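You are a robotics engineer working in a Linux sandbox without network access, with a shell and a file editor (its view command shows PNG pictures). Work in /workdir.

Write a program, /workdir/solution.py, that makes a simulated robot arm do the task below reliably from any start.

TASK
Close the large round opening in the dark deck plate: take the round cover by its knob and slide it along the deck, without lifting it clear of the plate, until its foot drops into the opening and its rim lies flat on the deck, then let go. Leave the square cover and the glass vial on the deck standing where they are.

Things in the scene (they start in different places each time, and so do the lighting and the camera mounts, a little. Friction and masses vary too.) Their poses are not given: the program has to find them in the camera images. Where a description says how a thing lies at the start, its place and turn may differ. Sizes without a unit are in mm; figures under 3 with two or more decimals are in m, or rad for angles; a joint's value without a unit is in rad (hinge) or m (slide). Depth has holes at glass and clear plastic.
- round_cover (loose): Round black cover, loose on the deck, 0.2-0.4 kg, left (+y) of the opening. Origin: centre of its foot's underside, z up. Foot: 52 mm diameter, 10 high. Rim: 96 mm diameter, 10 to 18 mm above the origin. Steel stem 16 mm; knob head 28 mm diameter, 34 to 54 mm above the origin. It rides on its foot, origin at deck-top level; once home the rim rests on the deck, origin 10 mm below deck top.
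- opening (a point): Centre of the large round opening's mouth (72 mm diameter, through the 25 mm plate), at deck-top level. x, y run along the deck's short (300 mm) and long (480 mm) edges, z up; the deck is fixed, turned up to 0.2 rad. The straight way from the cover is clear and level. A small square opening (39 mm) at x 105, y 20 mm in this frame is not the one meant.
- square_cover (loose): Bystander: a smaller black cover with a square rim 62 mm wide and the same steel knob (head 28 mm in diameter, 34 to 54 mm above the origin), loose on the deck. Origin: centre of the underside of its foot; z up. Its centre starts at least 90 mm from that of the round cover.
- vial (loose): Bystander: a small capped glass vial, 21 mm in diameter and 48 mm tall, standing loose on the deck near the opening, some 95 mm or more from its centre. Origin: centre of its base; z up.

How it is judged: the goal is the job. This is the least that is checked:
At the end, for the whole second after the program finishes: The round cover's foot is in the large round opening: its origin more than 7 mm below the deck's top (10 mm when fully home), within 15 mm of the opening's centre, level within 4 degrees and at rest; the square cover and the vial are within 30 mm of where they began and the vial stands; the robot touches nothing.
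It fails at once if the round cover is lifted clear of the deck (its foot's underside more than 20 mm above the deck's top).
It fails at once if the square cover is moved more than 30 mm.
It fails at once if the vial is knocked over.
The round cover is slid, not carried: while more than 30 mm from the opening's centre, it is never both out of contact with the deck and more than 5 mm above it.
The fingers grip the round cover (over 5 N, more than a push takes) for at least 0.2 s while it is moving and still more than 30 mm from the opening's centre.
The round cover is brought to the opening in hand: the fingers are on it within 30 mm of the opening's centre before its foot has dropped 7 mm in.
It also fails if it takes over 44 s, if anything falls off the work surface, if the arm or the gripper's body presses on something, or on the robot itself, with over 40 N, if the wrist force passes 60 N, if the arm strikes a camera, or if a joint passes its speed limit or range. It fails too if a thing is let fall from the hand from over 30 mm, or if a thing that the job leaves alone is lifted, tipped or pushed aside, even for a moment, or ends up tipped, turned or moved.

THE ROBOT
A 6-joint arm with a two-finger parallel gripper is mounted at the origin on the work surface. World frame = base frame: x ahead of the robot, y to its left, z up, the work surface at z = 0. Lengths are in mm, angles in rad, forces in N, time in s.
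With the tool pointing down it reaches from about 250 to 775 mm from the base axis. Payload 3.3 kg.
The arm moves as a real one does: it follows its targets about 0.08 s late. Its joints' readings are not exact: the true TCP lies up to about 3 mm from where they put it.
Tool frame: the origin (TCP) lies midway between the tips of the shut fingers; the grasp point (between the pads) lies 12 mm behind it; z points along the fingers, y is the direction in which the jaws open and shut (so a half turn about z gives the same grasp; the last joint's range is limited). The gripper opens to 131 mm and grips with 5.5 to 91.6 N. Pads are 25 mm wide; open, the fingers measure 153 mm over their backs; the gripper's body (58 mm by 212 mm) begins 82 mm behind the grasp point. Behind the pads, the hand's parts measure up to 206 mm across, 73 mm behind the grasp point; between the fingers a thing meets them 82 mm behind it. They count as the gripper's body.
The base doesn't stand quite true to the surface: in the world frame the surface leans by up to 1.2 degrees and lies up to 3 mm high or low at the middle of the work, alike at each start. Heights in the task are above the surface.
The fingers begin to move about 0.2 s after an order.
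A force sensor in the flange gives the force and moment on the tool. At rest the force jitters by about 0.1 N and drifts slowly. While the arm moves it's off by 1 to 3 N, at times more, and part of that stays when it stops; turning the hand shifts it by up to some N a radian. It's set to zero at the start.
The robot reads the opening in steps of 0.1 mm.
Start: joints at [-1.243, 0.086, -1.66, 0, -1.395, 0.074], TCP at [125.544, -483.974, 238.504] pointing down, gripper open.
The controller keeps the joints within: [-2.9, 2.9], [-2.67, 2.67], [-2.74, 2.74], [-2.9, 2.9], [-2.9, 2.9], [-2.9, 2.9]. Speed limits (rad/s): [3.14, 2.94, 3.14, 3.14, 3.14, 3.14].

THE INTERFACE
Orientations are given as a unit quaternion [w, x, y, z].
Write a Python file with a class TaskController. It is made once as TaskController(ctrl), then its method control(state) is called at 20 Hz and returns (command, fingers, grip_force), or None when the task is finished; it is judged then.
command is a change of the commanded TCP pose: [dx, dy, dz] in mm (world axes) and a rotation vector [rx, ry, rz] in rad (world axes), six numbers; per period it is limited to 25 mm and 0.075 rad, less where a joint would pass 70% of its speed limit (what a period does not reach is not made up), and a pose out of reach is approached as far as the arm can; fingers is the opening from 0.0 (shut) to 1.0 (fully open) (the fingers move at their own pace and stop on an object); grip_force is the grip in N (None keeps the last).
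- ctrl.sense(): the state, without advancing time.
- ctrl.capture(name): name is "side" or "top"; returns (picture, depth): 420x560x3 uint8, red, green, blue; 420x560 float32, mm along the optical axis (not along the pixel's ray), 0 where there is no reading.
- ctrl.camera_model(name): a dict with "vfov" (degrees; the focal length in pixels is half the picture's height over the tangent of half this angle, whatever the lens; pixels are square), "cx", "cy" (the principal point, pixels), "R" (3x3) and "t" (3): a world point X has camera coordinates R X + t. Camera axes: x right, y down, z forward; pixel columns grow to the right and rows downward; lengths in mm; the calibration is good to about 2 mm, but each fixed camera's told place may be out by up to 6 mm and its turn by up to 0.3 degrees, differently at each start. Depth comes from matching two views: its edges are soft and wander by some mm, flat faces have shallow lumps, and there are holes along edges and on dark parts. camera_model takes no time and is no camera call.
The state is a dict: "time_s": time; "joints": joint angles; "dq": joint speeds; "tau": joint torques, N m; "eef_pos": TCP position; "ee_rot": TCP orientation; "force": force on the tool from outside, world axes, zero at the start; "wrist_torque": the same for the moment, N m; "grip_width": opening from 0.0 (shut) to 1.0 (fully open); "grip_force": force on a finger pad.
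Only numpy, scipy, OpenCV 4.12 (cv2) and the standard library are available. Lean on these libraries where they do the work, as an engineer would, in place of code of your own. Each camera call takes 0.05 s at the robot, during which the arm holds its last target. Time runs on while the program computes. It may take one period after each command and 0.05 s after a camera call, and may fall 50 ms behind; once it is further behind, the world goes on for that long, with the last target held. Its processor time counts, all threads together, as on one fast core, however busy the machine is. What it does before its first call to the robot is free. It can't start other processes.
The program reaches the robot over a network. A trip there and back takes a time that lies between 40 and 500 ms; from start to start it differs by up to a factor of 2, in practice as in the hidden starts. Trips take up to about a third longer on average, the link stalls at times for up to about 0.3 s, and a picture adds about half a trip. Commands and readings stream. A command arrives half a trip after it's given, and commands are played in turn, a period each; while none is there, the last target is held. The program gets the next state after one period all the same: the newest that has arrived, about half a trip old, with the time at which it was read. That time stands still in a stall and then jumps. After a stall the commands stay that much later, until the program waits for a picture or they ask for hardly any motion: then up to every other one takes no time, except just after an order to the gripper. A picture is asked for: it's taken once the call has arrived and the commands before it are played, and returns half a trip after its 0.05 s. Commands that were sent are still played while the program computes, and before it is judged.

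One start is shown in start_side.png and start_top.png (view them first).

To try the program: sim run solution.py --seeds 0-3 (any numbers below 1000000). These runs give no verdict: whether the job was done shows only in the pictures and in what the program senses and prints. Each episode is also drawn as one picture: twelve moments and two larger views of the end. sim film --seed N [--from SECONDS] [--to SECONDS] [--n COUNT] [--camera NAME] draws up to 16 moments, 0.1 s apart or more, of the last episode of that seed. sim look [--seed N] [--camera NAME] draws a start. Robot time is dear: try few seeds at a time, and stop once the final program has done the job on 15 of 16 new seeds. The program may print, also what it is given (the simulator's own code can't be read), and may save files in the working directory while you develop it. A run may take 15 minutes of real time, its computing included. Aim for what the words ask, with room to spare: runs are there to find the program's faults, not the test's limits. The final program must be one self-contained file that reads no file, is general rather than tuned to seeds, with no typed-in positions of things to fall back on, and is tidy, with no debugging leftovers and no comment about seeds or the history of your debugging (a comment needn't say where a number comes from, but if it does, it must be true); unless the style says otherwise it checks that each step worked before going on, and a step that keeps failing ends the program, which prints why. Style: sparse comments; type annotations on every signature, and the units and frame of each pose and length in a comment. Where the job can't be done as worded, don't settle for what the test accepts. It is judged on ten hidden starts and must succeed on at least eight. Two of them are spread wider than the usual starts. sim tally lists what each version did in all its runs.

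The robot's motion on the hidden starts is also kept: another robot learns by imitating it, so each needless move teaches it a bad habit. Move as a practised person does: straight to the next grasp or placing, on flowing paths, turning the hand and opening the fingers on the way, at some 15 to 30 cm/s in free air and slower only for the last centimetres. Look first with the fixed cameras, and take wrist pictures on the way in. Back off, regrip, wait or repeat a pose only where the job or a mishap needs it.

View /workdir/start_side.png

View /workdir/start_top.png

```bash
cd /workdir; ls -la; sim --help; sim run --help; sim look --help; sim film --help; python3 -V; nproc
```

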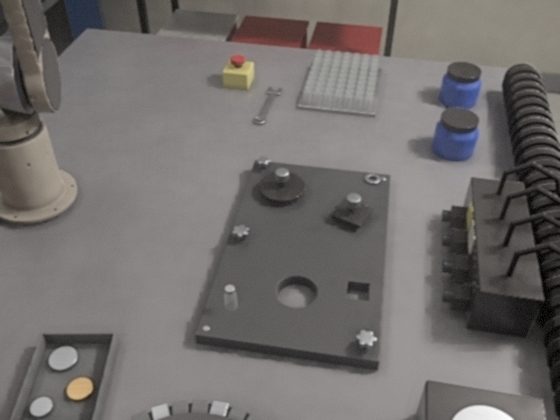

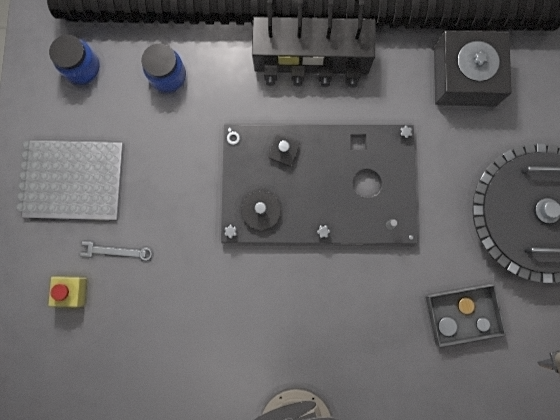

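```text
total 596
drwxr-xr-x  3 agent agent   4096 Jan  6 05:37 .
drwxr-xr-x 23 root  root    4096 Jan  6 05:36 ..
drwxr-xr-x  2 agent agent   4096 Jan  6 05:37 pics
-rw-r--r--  1 agent agent 285087 Jan  1  1970 start_side.png
-rw-r--r--  1 agent agent 307658 Jan  1  1970 start_top.png
usage: sim [-h] {run,look,film,tally} ...

positional arguments:
  {run,look,film,tally}

options:
  -h, --help            show this help message and exit
usage: sim run [-h] [--seeds SEEDS] [--film] program

positional arguments:
  program

options:
  -h, --help     show this help message and exit
  --seeds SEEDS
  --film
usage: sim look [-h] [--seed SEED] [--camera CAMERA]

options:
  -h, --help       show this help message and exit
  --seed SEED
  --camera CAMERA
usage: sim film [-h] [--seed SEED] [--from START] [--to STOP] [--n N]
                [--camera CAMERA]

options:
  -h, --help       show this help message and exit
  --seed SEED
  --from START
  --to STOP
  --n N
  --camera CAMERA
Python 3.13.15
4
```

```bash
cd /workdir; mkdir -p data; cat > grab.py <<'E'
import numpy as np, pickle, os, time
class TaskController:
    def __init__(s, ctrl):
        s.c=ctrl
    def control(s, st):
        d={'st':st}
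        for n in ('top','side'):
            d[n]=s.c.capture(n); d[n+'_m']=s.c.camera_model(n)
            print(n, s.c.sense()['time_s'])
        d['top2']=s.c.capture('top')
        k=len(os.listdir('/workdir/data'))
        pickle.dump(d,open(f'/workdir/data/{k}_{os.getpid()}.pkl','wb'))
        print(k,st,d['top_m'],d['side_m'])
        return None
E
sim run grab.py --seeds 0-5; ls data pics
```

```text
seed 0: ran (1.67 s)
  peaks (forces smoothed over 0.04 s; joint_speed as a share of its limit): {'wrist_N': 0.02, 'joint_speed': 0.0}
  printed:
    top 0.1
    side 0.2167
    2 {'time_s': 0.0, 'joints': array([-1.24301589e+00,  8.64893051e-02, -1.66076852e+00,  1.15243117e-04,
           -1.39520206e+00,  7.39677710e-02]), 'dq': array([ 1.26985875e-03, -7.22098002e-04, -2.87867172e-03, -1.34400271e-03,
           -2.32719178e-03,  4.33345449e-06]), 'tau': array([ 1.65112885e-01, -2.23062919e+01,  1.91283790e+01, -9.56071570e-01,
            1.43649524e-02,  2.85113779e-03]), 'eef_pos': array([ 125.50290412, -483.75577843,  238.08670888]), 'ee_rot': array([-2.86582120e-04,  7.90909767e-01, -6.11932634e-01, -3.30319499e-04]), 'force': array([0., 0., 0.]), 'wrist_torque': array([-6.27189659e-05, -8.82475888e-04,  5.33818842e-04]), 'grip_force': 0.0, 'grip_width': 0.9998932764140877} {'vfov': 46.38958120356011, 'cx': 282.64638496840195, 'cy': 212.1835799090182, 'R': array([[-0.00730511, -0.99997188,  0.00169568],
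           [-0.99016724,  0.00699657, -0.13971356],
           [ 0.13969777, -0.00269963, -0.99019051]]), 't': array([  18.65685654,  527.28997293, 1129.62074678])} {'vfov': 39.32984113867156, 'cx': 283.8383933963301, 'cy': 214.50519199227128, 'R': array([[ 9.77083984e-01,  2.12853924e-01, -3.08192733e-04],
           [ 1.33980978e-01, -6.16149656e-01, -7.76149920e-01],
           [-1.65396449e-01,  7.58322364e-01, -6.30548338e-01]]), 't': array([-516.32582224,  -11.45246212, 1249.3155911 ])}
seed 1: ran (1.66 s)
  peaks (forces smoothed over 0.04 s; joint_speed as a share of its limit): {'wrist_N': 0.02, 'joint_speed': 0.0}
  printed:
    top 0.0917
    side 0.2083
    0 {'time_s': 0.0, 'joints': array([-1.24300093e+00,  8.65030138e-02, -1.66078938e+00,  1.00353623e-04,
           -1.39519783e+00,  7.40073369e-02]), 'dq': array([-0.00062126,  0.00061101, -0.00247533, -0.00031966,  0.0029352 ,
            0.00239049]), 'tau': array([ 1.66638779e-01, -2.23155189e+01,  1.91318616e+01, -9.55026594e-01,
            2.21405694e-02,  6.58916114e-03]), 'eef_pos': array([ 125.50274545, -483.74801586,  238.07092291]), 'ee_rot': array([-2.88831670e-04,  7.90903030e-01, -6.11941331e-01, -3.47025072e-04]), 'force': array([0., 0., 0.]), 'wrist_torque': array([0.0102284 , 0.00681854, 0.00385417]), 'grip_force': 0.0, 'grip_width': 0.9998932764140877} {'vfov': 46.38958120356011, 'cx': 282.64638496840195, 'cy': 212.1835799090182, 'R': array([[-1.99816177e-02, -9.99792532e-01, -3.95318531e-03],
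           [-9.88718246e-01,  2.03470596e-02, -1.48398880e-01],
           [ 1.48448528e-01,  9.43336772e-04, -9.88919686e-01]]), 't': array([  40.31131985,  522.6691376 , 1148.38279722])} {'vfov': 39.32984113867156, 'cx': 283.8383933963301, 'cy': 214.50519199227128, 'R': array([[ 0.98126108,  0.19035339, -0.02987106],
           [ 0.09947485, -0.63323321, -0.76754183],
           [-0.16501954,  0.7501875 , -0.64030248]]), 't': array([-517.27073055,   12.18215969, 1248.209093  ])}
seed 2: ran (1.76 s)
  peaks (forces smoothed over 0.04 s; joint_speed as a share of its limit): {'wrist_N': 0.02, 'joint_speed': 0.0}
  printed:
    top 0.2083
    side 0.3167
    3 {'time_s': 0.0, 'joints': array([-1.24298079e+00,  8.65035258e-02, -1.66077976e+00,  1.13848202e-04,
           -1.39521411e+00,  7.40193375e-02]), 'dq': array([-0.00096229, -0.00109641,  0.00159898,  0.00078085,  0.0016101 ,
           -0.00200651]), 'tau': array([ 1.65138163e-01, -2.23217215e+01,  1.91281040e+01, -9.56211846e-01,
            1.50034349e-02, -5.03211572e-03]), 'eef_pos': array([ 125.51633229, -483.74242697,  238.07447251]), 'ee_rot': array([-2.96343366e-04,  7.90904795e-01, -6.11939048e-01, -3.46352374e-04]), 'force': array([0., 0., 0.]), 'wrist_torque': array([-0.00015702,  0.00148596,  0.00112055]), 'grip_force': 0.0, 'grip_width': 0.9998932764140877} {'vfov': 46.38958120356011, 'cx': 282.64638496840195, 'cy': 212.1835799090182, 'R': array([[ 0.01468021, -0.9995337 ,  0.02677434],
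           [-0.98947965, -0.01837646, -0.14350028],
           [ 0.14392538, -0.02438605, -0.98928803]]), 't': array([   7.62666923,  530.50863416, 1155.04971691])} {'vfov': 39.32984113867156, 'cx': 283.8383933963301, 'cy': 214.50519199227128, 'R': array([[ 0.97862942,  0.20559161,  0.00406885],
           [ 0.13915224, -0.64754608, -0.74921341],
           [-0.15139722,  0.73376847, -0.66231617]]), 't': array([-527.08659438,  -23.14154573, 1253.34505199])}
seed 3: ran (1.67 s)
  peaks (forces smoothed over 0.04 s; joint_speed as a share of its limit): {'wrist_N': 0.02, 'joint_speed': 0.0}
  printed:
    top 0.1
    side 0.2333
    1 {'time_s': 0.0, 'joints': array([-1.24299530e+00,  8.65008343e-02, -1.66079470e+00,  1.12148280e-04,
           -1.39517770e+00,  7.39994551e-02]), 'dq': array([-0.00141265,  0.00149531,  0.00015922,  0.00132522, -0.00058718,
           -0.00136431]), 'tau': array([ 1.59248833e-01, -2.23321424e+01,  1.91265188e+01, -9.48317566e-01,
            1.83238918e-02, -9.72550913e-04]), 'eef_pos': array([ 125.51081071, -483.75046004,  238.06894637]), 'ee_rot': array([-2.88986266e-04,  7.90906534e-01, -6.11936809e-01, -3.36735408e-04]), 'force': array([0., 0., 0.]), 'wrist_torque': array([-0.00805225,  0.0012612 ,  0.00613843]), 'grip_force': 0.0, 'grip_width': 0.9998932764140877} {'vfov': 46.38958120356011, 'cx': 282.64638496840195, 'cy': 212.1835799090182, 'R': array([[ 0.02320173, -0.99970079, -0.00774647],
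           [-0.99323819, -0.0221687 , -0.11395811],
           [ 0.11375228,  0.01033811, -0.99345535]]), 't': array([  29.55609176,  508.69631401, 1168.85213457])} {'vfov': 39.32984113867156, 'cx': 283.8383933963301, 'cy': 214.50519199227128, 'R': array([[ 9.77676346e-01,  2.10114990e-01, -8.07861009e-04],
           [ 1.33736469e-01, -6.25239243e-01, -7.68889098e-01],
           [-1.62060232e-01,  7.51616644e-01, -6.39381656e-01]]), 't': array([-503.69269805,   -6.29290523, 1227.46488237])}
seed 4: ran (1.72 s)
  peaks (forces smoothed over 0.04 s; joint_speed as a share of its limit): {'wrist_N': 0.02, 'joint_speed': 0.0}
  printed:
    top 0.1167
    side 0.2333
    4 {'time_s': 0.0, 'joints': array([-1.24299740e+00,  8.65036436e-02, -1.66078399e+00,  1.24142513e-04,
           -1.39519471e+00,  7.39984354e-02]), 'dq': array([-0.00039654,  0.00077651, -0.00091791, -0.00142653, -0.00130915,
            0.00065485]), 'tau': array([ 1.63911020e-01, -2.23271811e+01,  1.91264873e+01, -9.53421430e-01,
            8.71058942e-03, -3.81401429e-03]), 'eef_pos': array([ 125.51319778, -483.74795521,  238.07193472]), 'ee_rot': array([-2.96423103e-04,  7.90905559e-01, -6.11938065e-01, -3.37273669e-04]), 'force': array([0., 0., 0.]), 'wrist_torque': array([ 0.00142841, -0.00267159,  0.01250175]), 'grip_force': 0.0, 'grip_width': 0.9998932764140877} {'vfov': 46.38958120356011, 'cx': 282.64638496840195, 'cy': 212.1835799090182, 'R': array([[ 0.01177591, -0.99982996, -0.01419058],
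           [-0.98855277, -0.00950597, -0.15057576],
           [ 0.15041526,  0.01580131, -0.98849662]]), 't': array([  28.64493908,  527.56166606, 1150.14473336])} {'vfov': 39.32984113867156, 'cx': 283.8383933963301, 'cy': 214.50519199227128, 'R': array([[ 0.96748124,  0.25286691, -0.00619469],
           [ 0.15570507, -0.61467835, -0.77325704],
           [-0.19933886,  0.74714714, -0.63406243]]), 't': array([-482.61904787,  -15.93232039, 1297.74132523])}
seed 5: ran (1.91 s)
  peaks (forces smoothed over 0.04 s; joint_speed as a share of its limit): {'wrist_N': 0.03, 'joint_speed': 0.0}
  printed:
    top 0.0917
    side 0.45
    5 {'time_s': 0.0, 'joints': array([-1.24299418e+00,  8.64877825e-02, -1.66078788e+00,  8.93369200e-05,
           -1.39519187e+00,  7.39796399e-02]), 'dq': array([ 6.45445037e-04,  3.01508489e-03, -1.47330683e-03, -2.64666436e-03,
            7.95897919e-04, -3.86643036e-05]), 'tau': array([ 1.64607033e-01, -2.23400775e+01,  1.91194394e+01, -9.50178239e-01,
            6.82202438e-03,  3.31246334e-03]), 'eef_pos': array([ 125.50354504, -483.75164833,  238.07975918]), 'ee_rot': array([-2.78049568e-04,  7.90914166e-01, -6.11926948e-01, -3.40548622e-04]), 'force': array([0., 0., 0.]), 'wrist_torque': array([-0.01203157, -0.00423164, -0.00102646]), 'grip_force': 0.0, 'grip_width': 0.9998932764140877} {'vfov': 46.38958120356011, 'cx': 282.64638496840195, 'cy': 212.1835799090182, 'R': array([[-0.01597039, -0.9997324 ,  0.01673522],
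           [-0.9906751 ,  0.01355631, -0.13556941],
           [ 0.13530626, -0.01874426, -0.9906265 ]]), 't': array([  25.9648336 ,  516.38046975, 1145.53133189])} {'vfov': 39.32984113867156, 'cx': 283.8383933963301, 'cy': 214.50519199227128, 'R': array([[ 0.98205068,  0.18672991, -0.02661592],
           [ 0.0978255 , -0.6248879 , -0.77456135],
           [-0.16126574,  0.75805478, -0.63193853]]), 't': array([-506.03009564,   29.76335322, 1248.74130642])}
6 run
data:
0_864.pkl
1_866.pkl
2_865.pkl
3_867.pkl
4_1348.pkl
5_1351.pkl

pics:
```

```bash
cd /workdir; cat > viz.py <<'E'
import numpy as np, pickle, glob, cv2
def cloud(dep,m):
    f=210/np.tan(np.radians(m['vfov'])/2)
    v,u=np.mgrid[:420,:560]
    P=np.stack([(u-m['cx'])/f*dep,(v-m['cy'])/f*dep,dep],-1)
    return (P-m['t'])@m['R']
rows=[]
for fn in sorted(glob.glob('data/*.pkl'))[:6]:
    d=pickle.load(open(fn,'rb'));r=[]
    for n,sl in (('top',np.s_[90:280,190:460]),('side',np.s_[130:400,160:430])):
        im,dep=d[n];W=cloud(dep,d[n+'_m'])
        z=np.clip((W[...,2]+10)/100*255,0,255).astype(np.uint8)
        c=cv2.applyColorMap(z,cv2.COLORMAP_TURBO);c[dep==0]=0
        for a in (im[...,::-1],c):
            a=a[sl];r.append(cv2.resize(a,(int(a.shape[1]*400/a.shape[0]),400),interpolation=cv2.INTER_NEAREST))
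    rows.append(np.hstack(r))
cv2.imwrite('a.png',np.vstack(rows[:3]));cv2.imwrite('b.png',np.vstack(rows[3:]))
E
python3 viz.py
```

View /workdir/a.png

View /workdir/b.png

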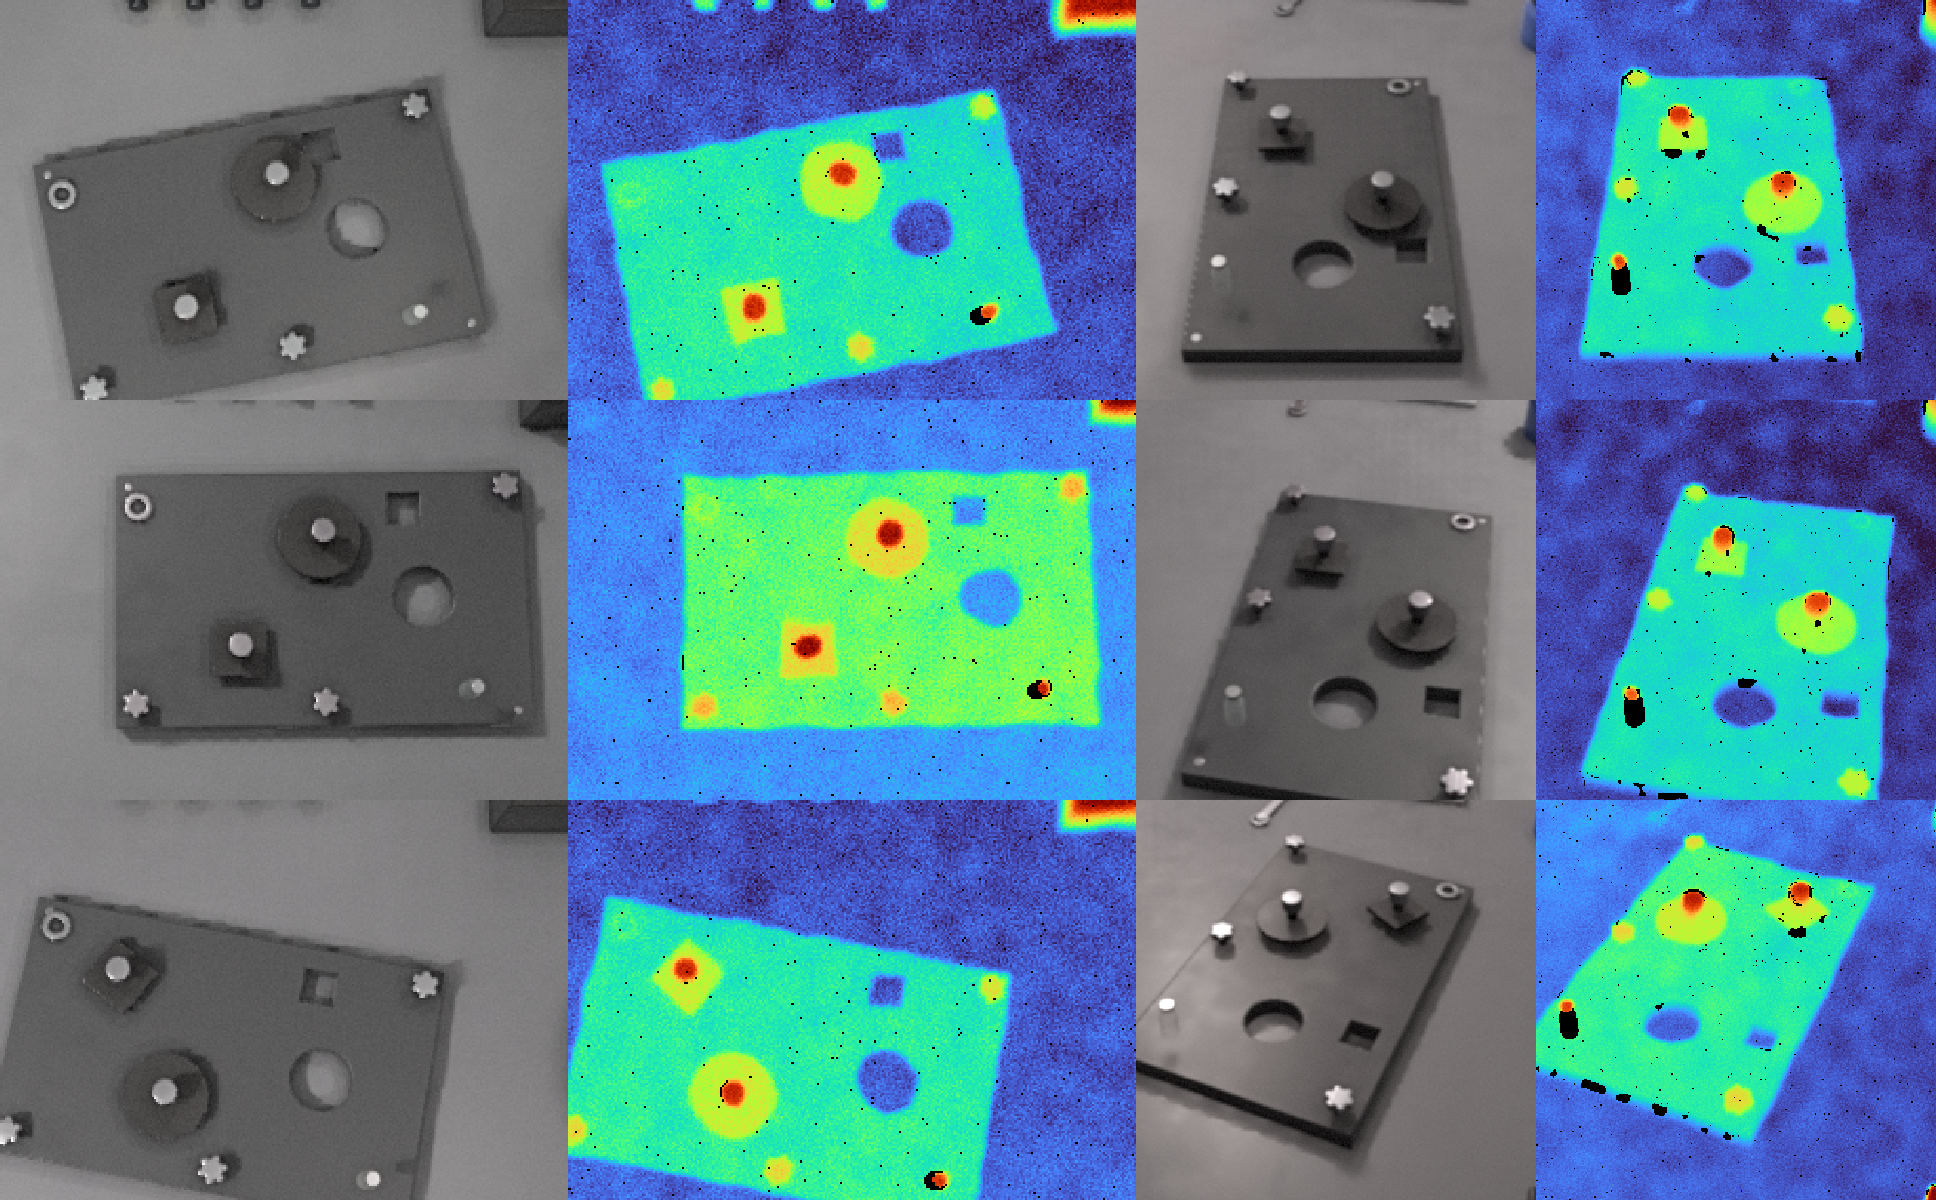

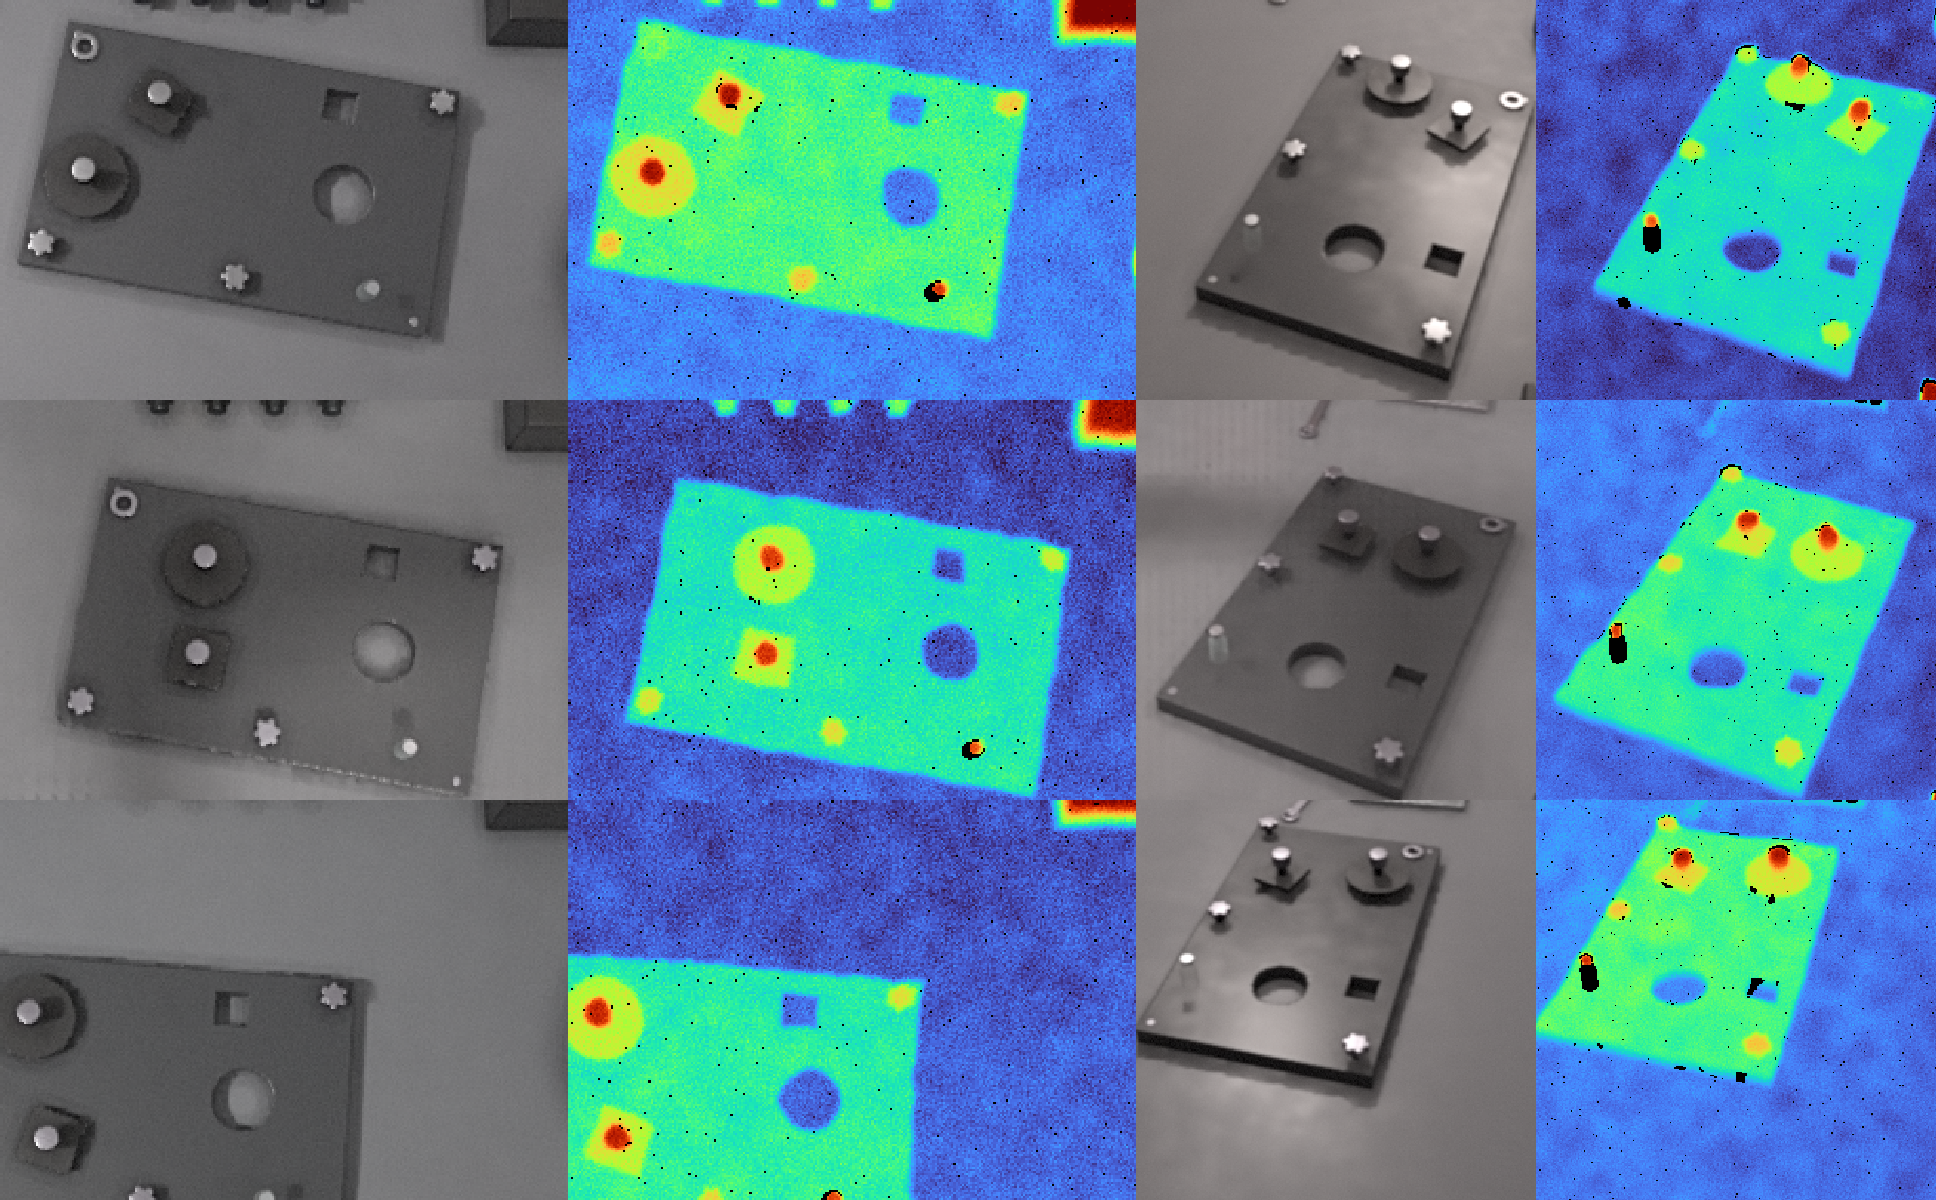

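```bash
cd /workdir; cat > per.py <<'E'
from dataclasses import dataclass
from typing import Any, Generator
import cv2
import numpy as np
from scipy.optimize import least_squares
from scipy.spatial.transform import Rotation

Array = np.ndarray
PLATE = 25.0
DECK_AREA = 300.0 * 480.0
OPENING_RADIUS = 36.0
RIM_RADIUS = 48.0
RIM_TOP = 18.0
KNOB_TOP = 54.0

class Failure(Exception):
    pass

def plane_z(plane: Array, xy: Array) -> Array:
    return xy[..., 0] * plane[0] + xy[..., 1] * plane[1] + plane[2]

def fit_plane(points: Array, bands: tuple[float, ...]) -> Array:
    plane = np.array([0.0, 0.0, np.median(points[:, 2])])
    for band in bands:
        near = points[np.abs(points[:, 2] - plane_z(plane, points)) < band]
        plane = np.linalg.lstsq(np.c_[near[:, :2], np.ones(len(near))], near[:, 2], rcond=None)[0]
    return plane

class View:
    def __init__(self, depth: Array, model: dict[str, Any]) -> None:
        rows, cols = depth.shape
        focal = rows / 2 / np.tan(np.radians(model["vfov"]) / 2)
        v, u = np.mgrid[:rows, :cols]
        rotation = np.asarray(model["R"])
        self.eye = -rotation.T @ model["t"]
        self.rays = np.dstack([(u - model["cx"]) / focal, (v - model["cy"]) / focal, np.ones(depth.shape)]) @ rotation
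        depth = np.where(depth > 0, depth, cv2.medianBlur(depth, 3))
        self.valid = depth > 0
        self.points = self.eye + self.rays * depth[..., None]

    def heights(self, plane):
        return np.where(self.valid, self.points[..., 2] - plane_z(plane, self.points), np.nan)

    def on_plane(self, pixels, plane, height):
        rays = self.rays[pixels[:, 1], pixels[:, 0]]
        reach = (plane_z(plane, self.eye) + height - self.eye[2]) / (rays[:, 2] - rays[:, :2] @ plane[:2])
        return self.eye[:2] + rays[:, :2] * reach[:, None]

def outlines(mask):
    mask = cv2.morphologyEx(mask.astype(np.uint8), cv2.MORPH_OPEN, np.ones((3, 3), np.uint8))
    found = cv2.findContours(mask, cv2.RETR_EXTERNAL, cv2.CHAIN_APPROX_NONE)[0]
    return [c[:, 0] for c in found if len(c) >= 30]

def area(xy): return cv2.contourArea(xy.astype(np.float32))

def find_deck(view):
    radius = np.linalg.norm(view.points[..., :2], axis=2)
    work = view.valid & (radius < 900) & (view.points[..., 0] > 100)
    table = fit_plane(view.points[work & (np.abs(view.points[..., 2]) < 40)][::20], (15, 8, 5, 4))
    raised = work & (np.abs(view.heights(table) - PLATE) < 8)
    best = None
    for o in outlines(raised):
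        hull = cv2.convexHull(o)[:,0]
        sides = sorted(cv2.minAreaRect(view.on_plane(hull, table, PLATE).astype(np.float32))[1])
        err = np.abs(np.array(sides) - (300, 480)).sum()
        if best is None or err < best[0]: best = err, hull, sides
    inside = cv2.fillConvexPoly(np.zeros(work.shape, np.uint8), best[1], 1)
    core = cv2.erode((inside & raised).astype(np.uint8), np.ones((5, 5), np.uint8)) > 0
    return fit_plane(view.points[core][::3], (10, 5, 4)), inside > 0, table, best[2]

def circle(xy, radius, start):
    f = least_squares(lambda c: np.linalg.norm(xy - c[:2], axis=1) - c[2], np.r_[start, radius], loss="cauchy", f_scale=1.5)
    return f.x, np.mean(np.abs(f.fun) < 3)

if __name__ == '__main__':
    import pickle, glob, time
    np.set_printoptions(precision=1, suppress=True, linewidth=200)
    for fn in sorted(glob.glob('data/*.pkl')):
        d = pickle.load(open(fn, 'rb')); print(fn)
        for n in ('top', 'top2', 'side'):
            t=time.time()
            v = View(d[n][1], d[n.rstrip('2') + '_m'])
            pl, ins, tab, sides = find_deck(v)
            h = v.heights(pl)
            s = f"{n:5} deck {pl[:2]*1000} {plane_z(pl,np.array([500,0])):.1f} tab {tab[:2]*1000} {plane_z(tab,np.array([500,0])):.1f} {np.array(sides)}"
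            for nm, mask, hh, r in (('hole', ins & (h < -10), 0, 36), ('rim', (cv2.dilate(ins.astype(np.uint8),np.ones((15,15)))>0) & (h > 10), 18, 48)):
                for o in outlines(mask):
                    xy = v.on_plane(o, pl, hh)
                    if 0.6 < area(xy) / (np.pi * r * r) < 1.6:
                        c, q = circle(xy, r, xy.mean(0)); s += f" {nm} {c} {q:.2f}"
            print(s, f"{time.time()-t:.2f}")
E
python3 per.py
```

```text
data/0_864.pkl
top   deck [-7.5  7.3] 24.9 tab [-9.7  5.6] 0.3 [300.3 478.4] hole [ 557.1 -156.5   34.5] 0.92 rim [613.3 -61.6  46. ] 0.95 0.04
top2  deck [-10.6   5.9] 25.2 tab [-9.6  5.1] 0.3 [303.4 479.4] hole [ 556.4 -156.3   33.3] 0.99 rim [613.6 -62.6  46.2] 0.95 0.03
side  deck [-13.6   0.4] 23.2 tab [-10.7  -0.8] -1.8 [302.7 489.7] hole [ 565.6 -175.6   30.7] 0.91 rim [621.1 -76.4  48.9] 0.84 rim [470.4  31.8  36.4] 0.46 0.03
data/1_866.pkl
top   deck [-8.8 -3.3] 33.5 tab [-8.4 -3.3] 8.8 [298.8 478.8] hole [ 584.5 -221.1   34. ] 0.79 rim [647.7 -98.6  44.6] 0.93 0.02
top2  deck [-8.4 -3. ] 33.3 tab [-8.8 -3.1] 8.7 [300.8 479.1] hole [ 584.6 -219.1   34.2] 0.94 rim [648.6 -97.7  45.2] 0.89 0.02
side  deck [-8.  -3.9] 21.2 tab [-7.  -5.3] -3.8 [302.1 488.2] hole [ 588.5 -222.1   30.9] 0.76 rim [652.  -98.3  47.2] 0.86 0.02
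data/2_865.pkl
top   deck [-10.2   1.4] 26.1 tab [-9.   1.3] 1.4 [301.4 482.2] hole [ 501.8 -124.6   34.2] 0.98 rim [485.7  50.4  46.1] 0.97 0.02
top2  deck [-8.6  0.8] 26.3 tab [-8.4  1. ] 1.5 [302.2 482.7] hole [ 502.3 -125.    34.2] 0.95 rim [485.3  50.9  46.6] 0.96 0.02
side  deck [-12.5   4.2] 27.5 tab [-13.6   2.4] 2.8 [304.6 489.3] hole [ 499.2 -134.5   31.1] 0.94 rim [479.3  44.4  48.3] 0.66 rim [614.8  96.5  35.7] 0.52 0.03
data/3_867.pkl
top   deck [-4.4  0.4] 30.7 tab [-5.4  0.6] 6.3 [305.7 479.3] hole [ 607.9 -155.1   34.4] 0.90 rim [622.5 147.6  45.8] 0.91 0.02
top2  deck [-4.5  0. ] 30.8 tab [-4.6  0.8] 6.4 [303.7 480.4] hole [ 608.3 -153.9   34.7] 0.93 rim [622.1 147.   46.2] 0.92 0.02
side  deck [-4.5  0.7] 22.6 tab [-4.   2.1] -2.1 [304.3 490.3] hole [ 610.2 -157.3   32.3] 0.86 rim [712.8  64.1  34.9] 0.41 rim [621.9 145.9  46.6] 0.79 0.03
data/4_1348.pkl
top   deck [-8.8  0.1] 24.8 tab [-10.2  -0.2] 0.1 [302.2 478.5] hole [ 539.5 -182.5   32.6] 0.99 rim [639.1  24.8  45.5] 0.94 0.02
top2  deck [-9.8  0.7] 24.8 tab [-10.1  -0.2] -0.0 [303.5 478.8] hole [ 539.4 -182.5   32.9] 0.98 rim [640.1  24.9  45.9] 1.00 0.02
side  deck [-11.3   3. ] 27.8 tab [-10.2   2.2] 2.9 [303.9 487.1] hole [ 545.9 -194.4   32.8] 0.90 rim [640.5  18.9  47.8] 0.73 rim [526.2  32.1  37.4] 0.44 0.03
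data/5_1351.pkl
top   deck [-8.9  1. ] 26.2 tab [-8.7  0.7] 1.5 [299.4 481.4] hole [469.4 -33.7  33.7] 0.96 rim [564.3 203.   46.2] 1.00 0.02
top2  deck [-6.9  1.1] 26.2 tab [-8.8  0.5] 1.5 [301.3 477.7] hole [468.4 -33.7  33.9] 0.96 rim [563.9 203.2  45.7] 0.96 0.02
side  deck [-8.1  0.8] 30.2 tab [-8.2  2.9] 5.7 [304.3 491.3] hole [470.  -43.9  29.8] 0.65 rim [565.6 198.9  48.6] 0.67 rim [424.4 177.1  35.2] 0.39 0.03
```

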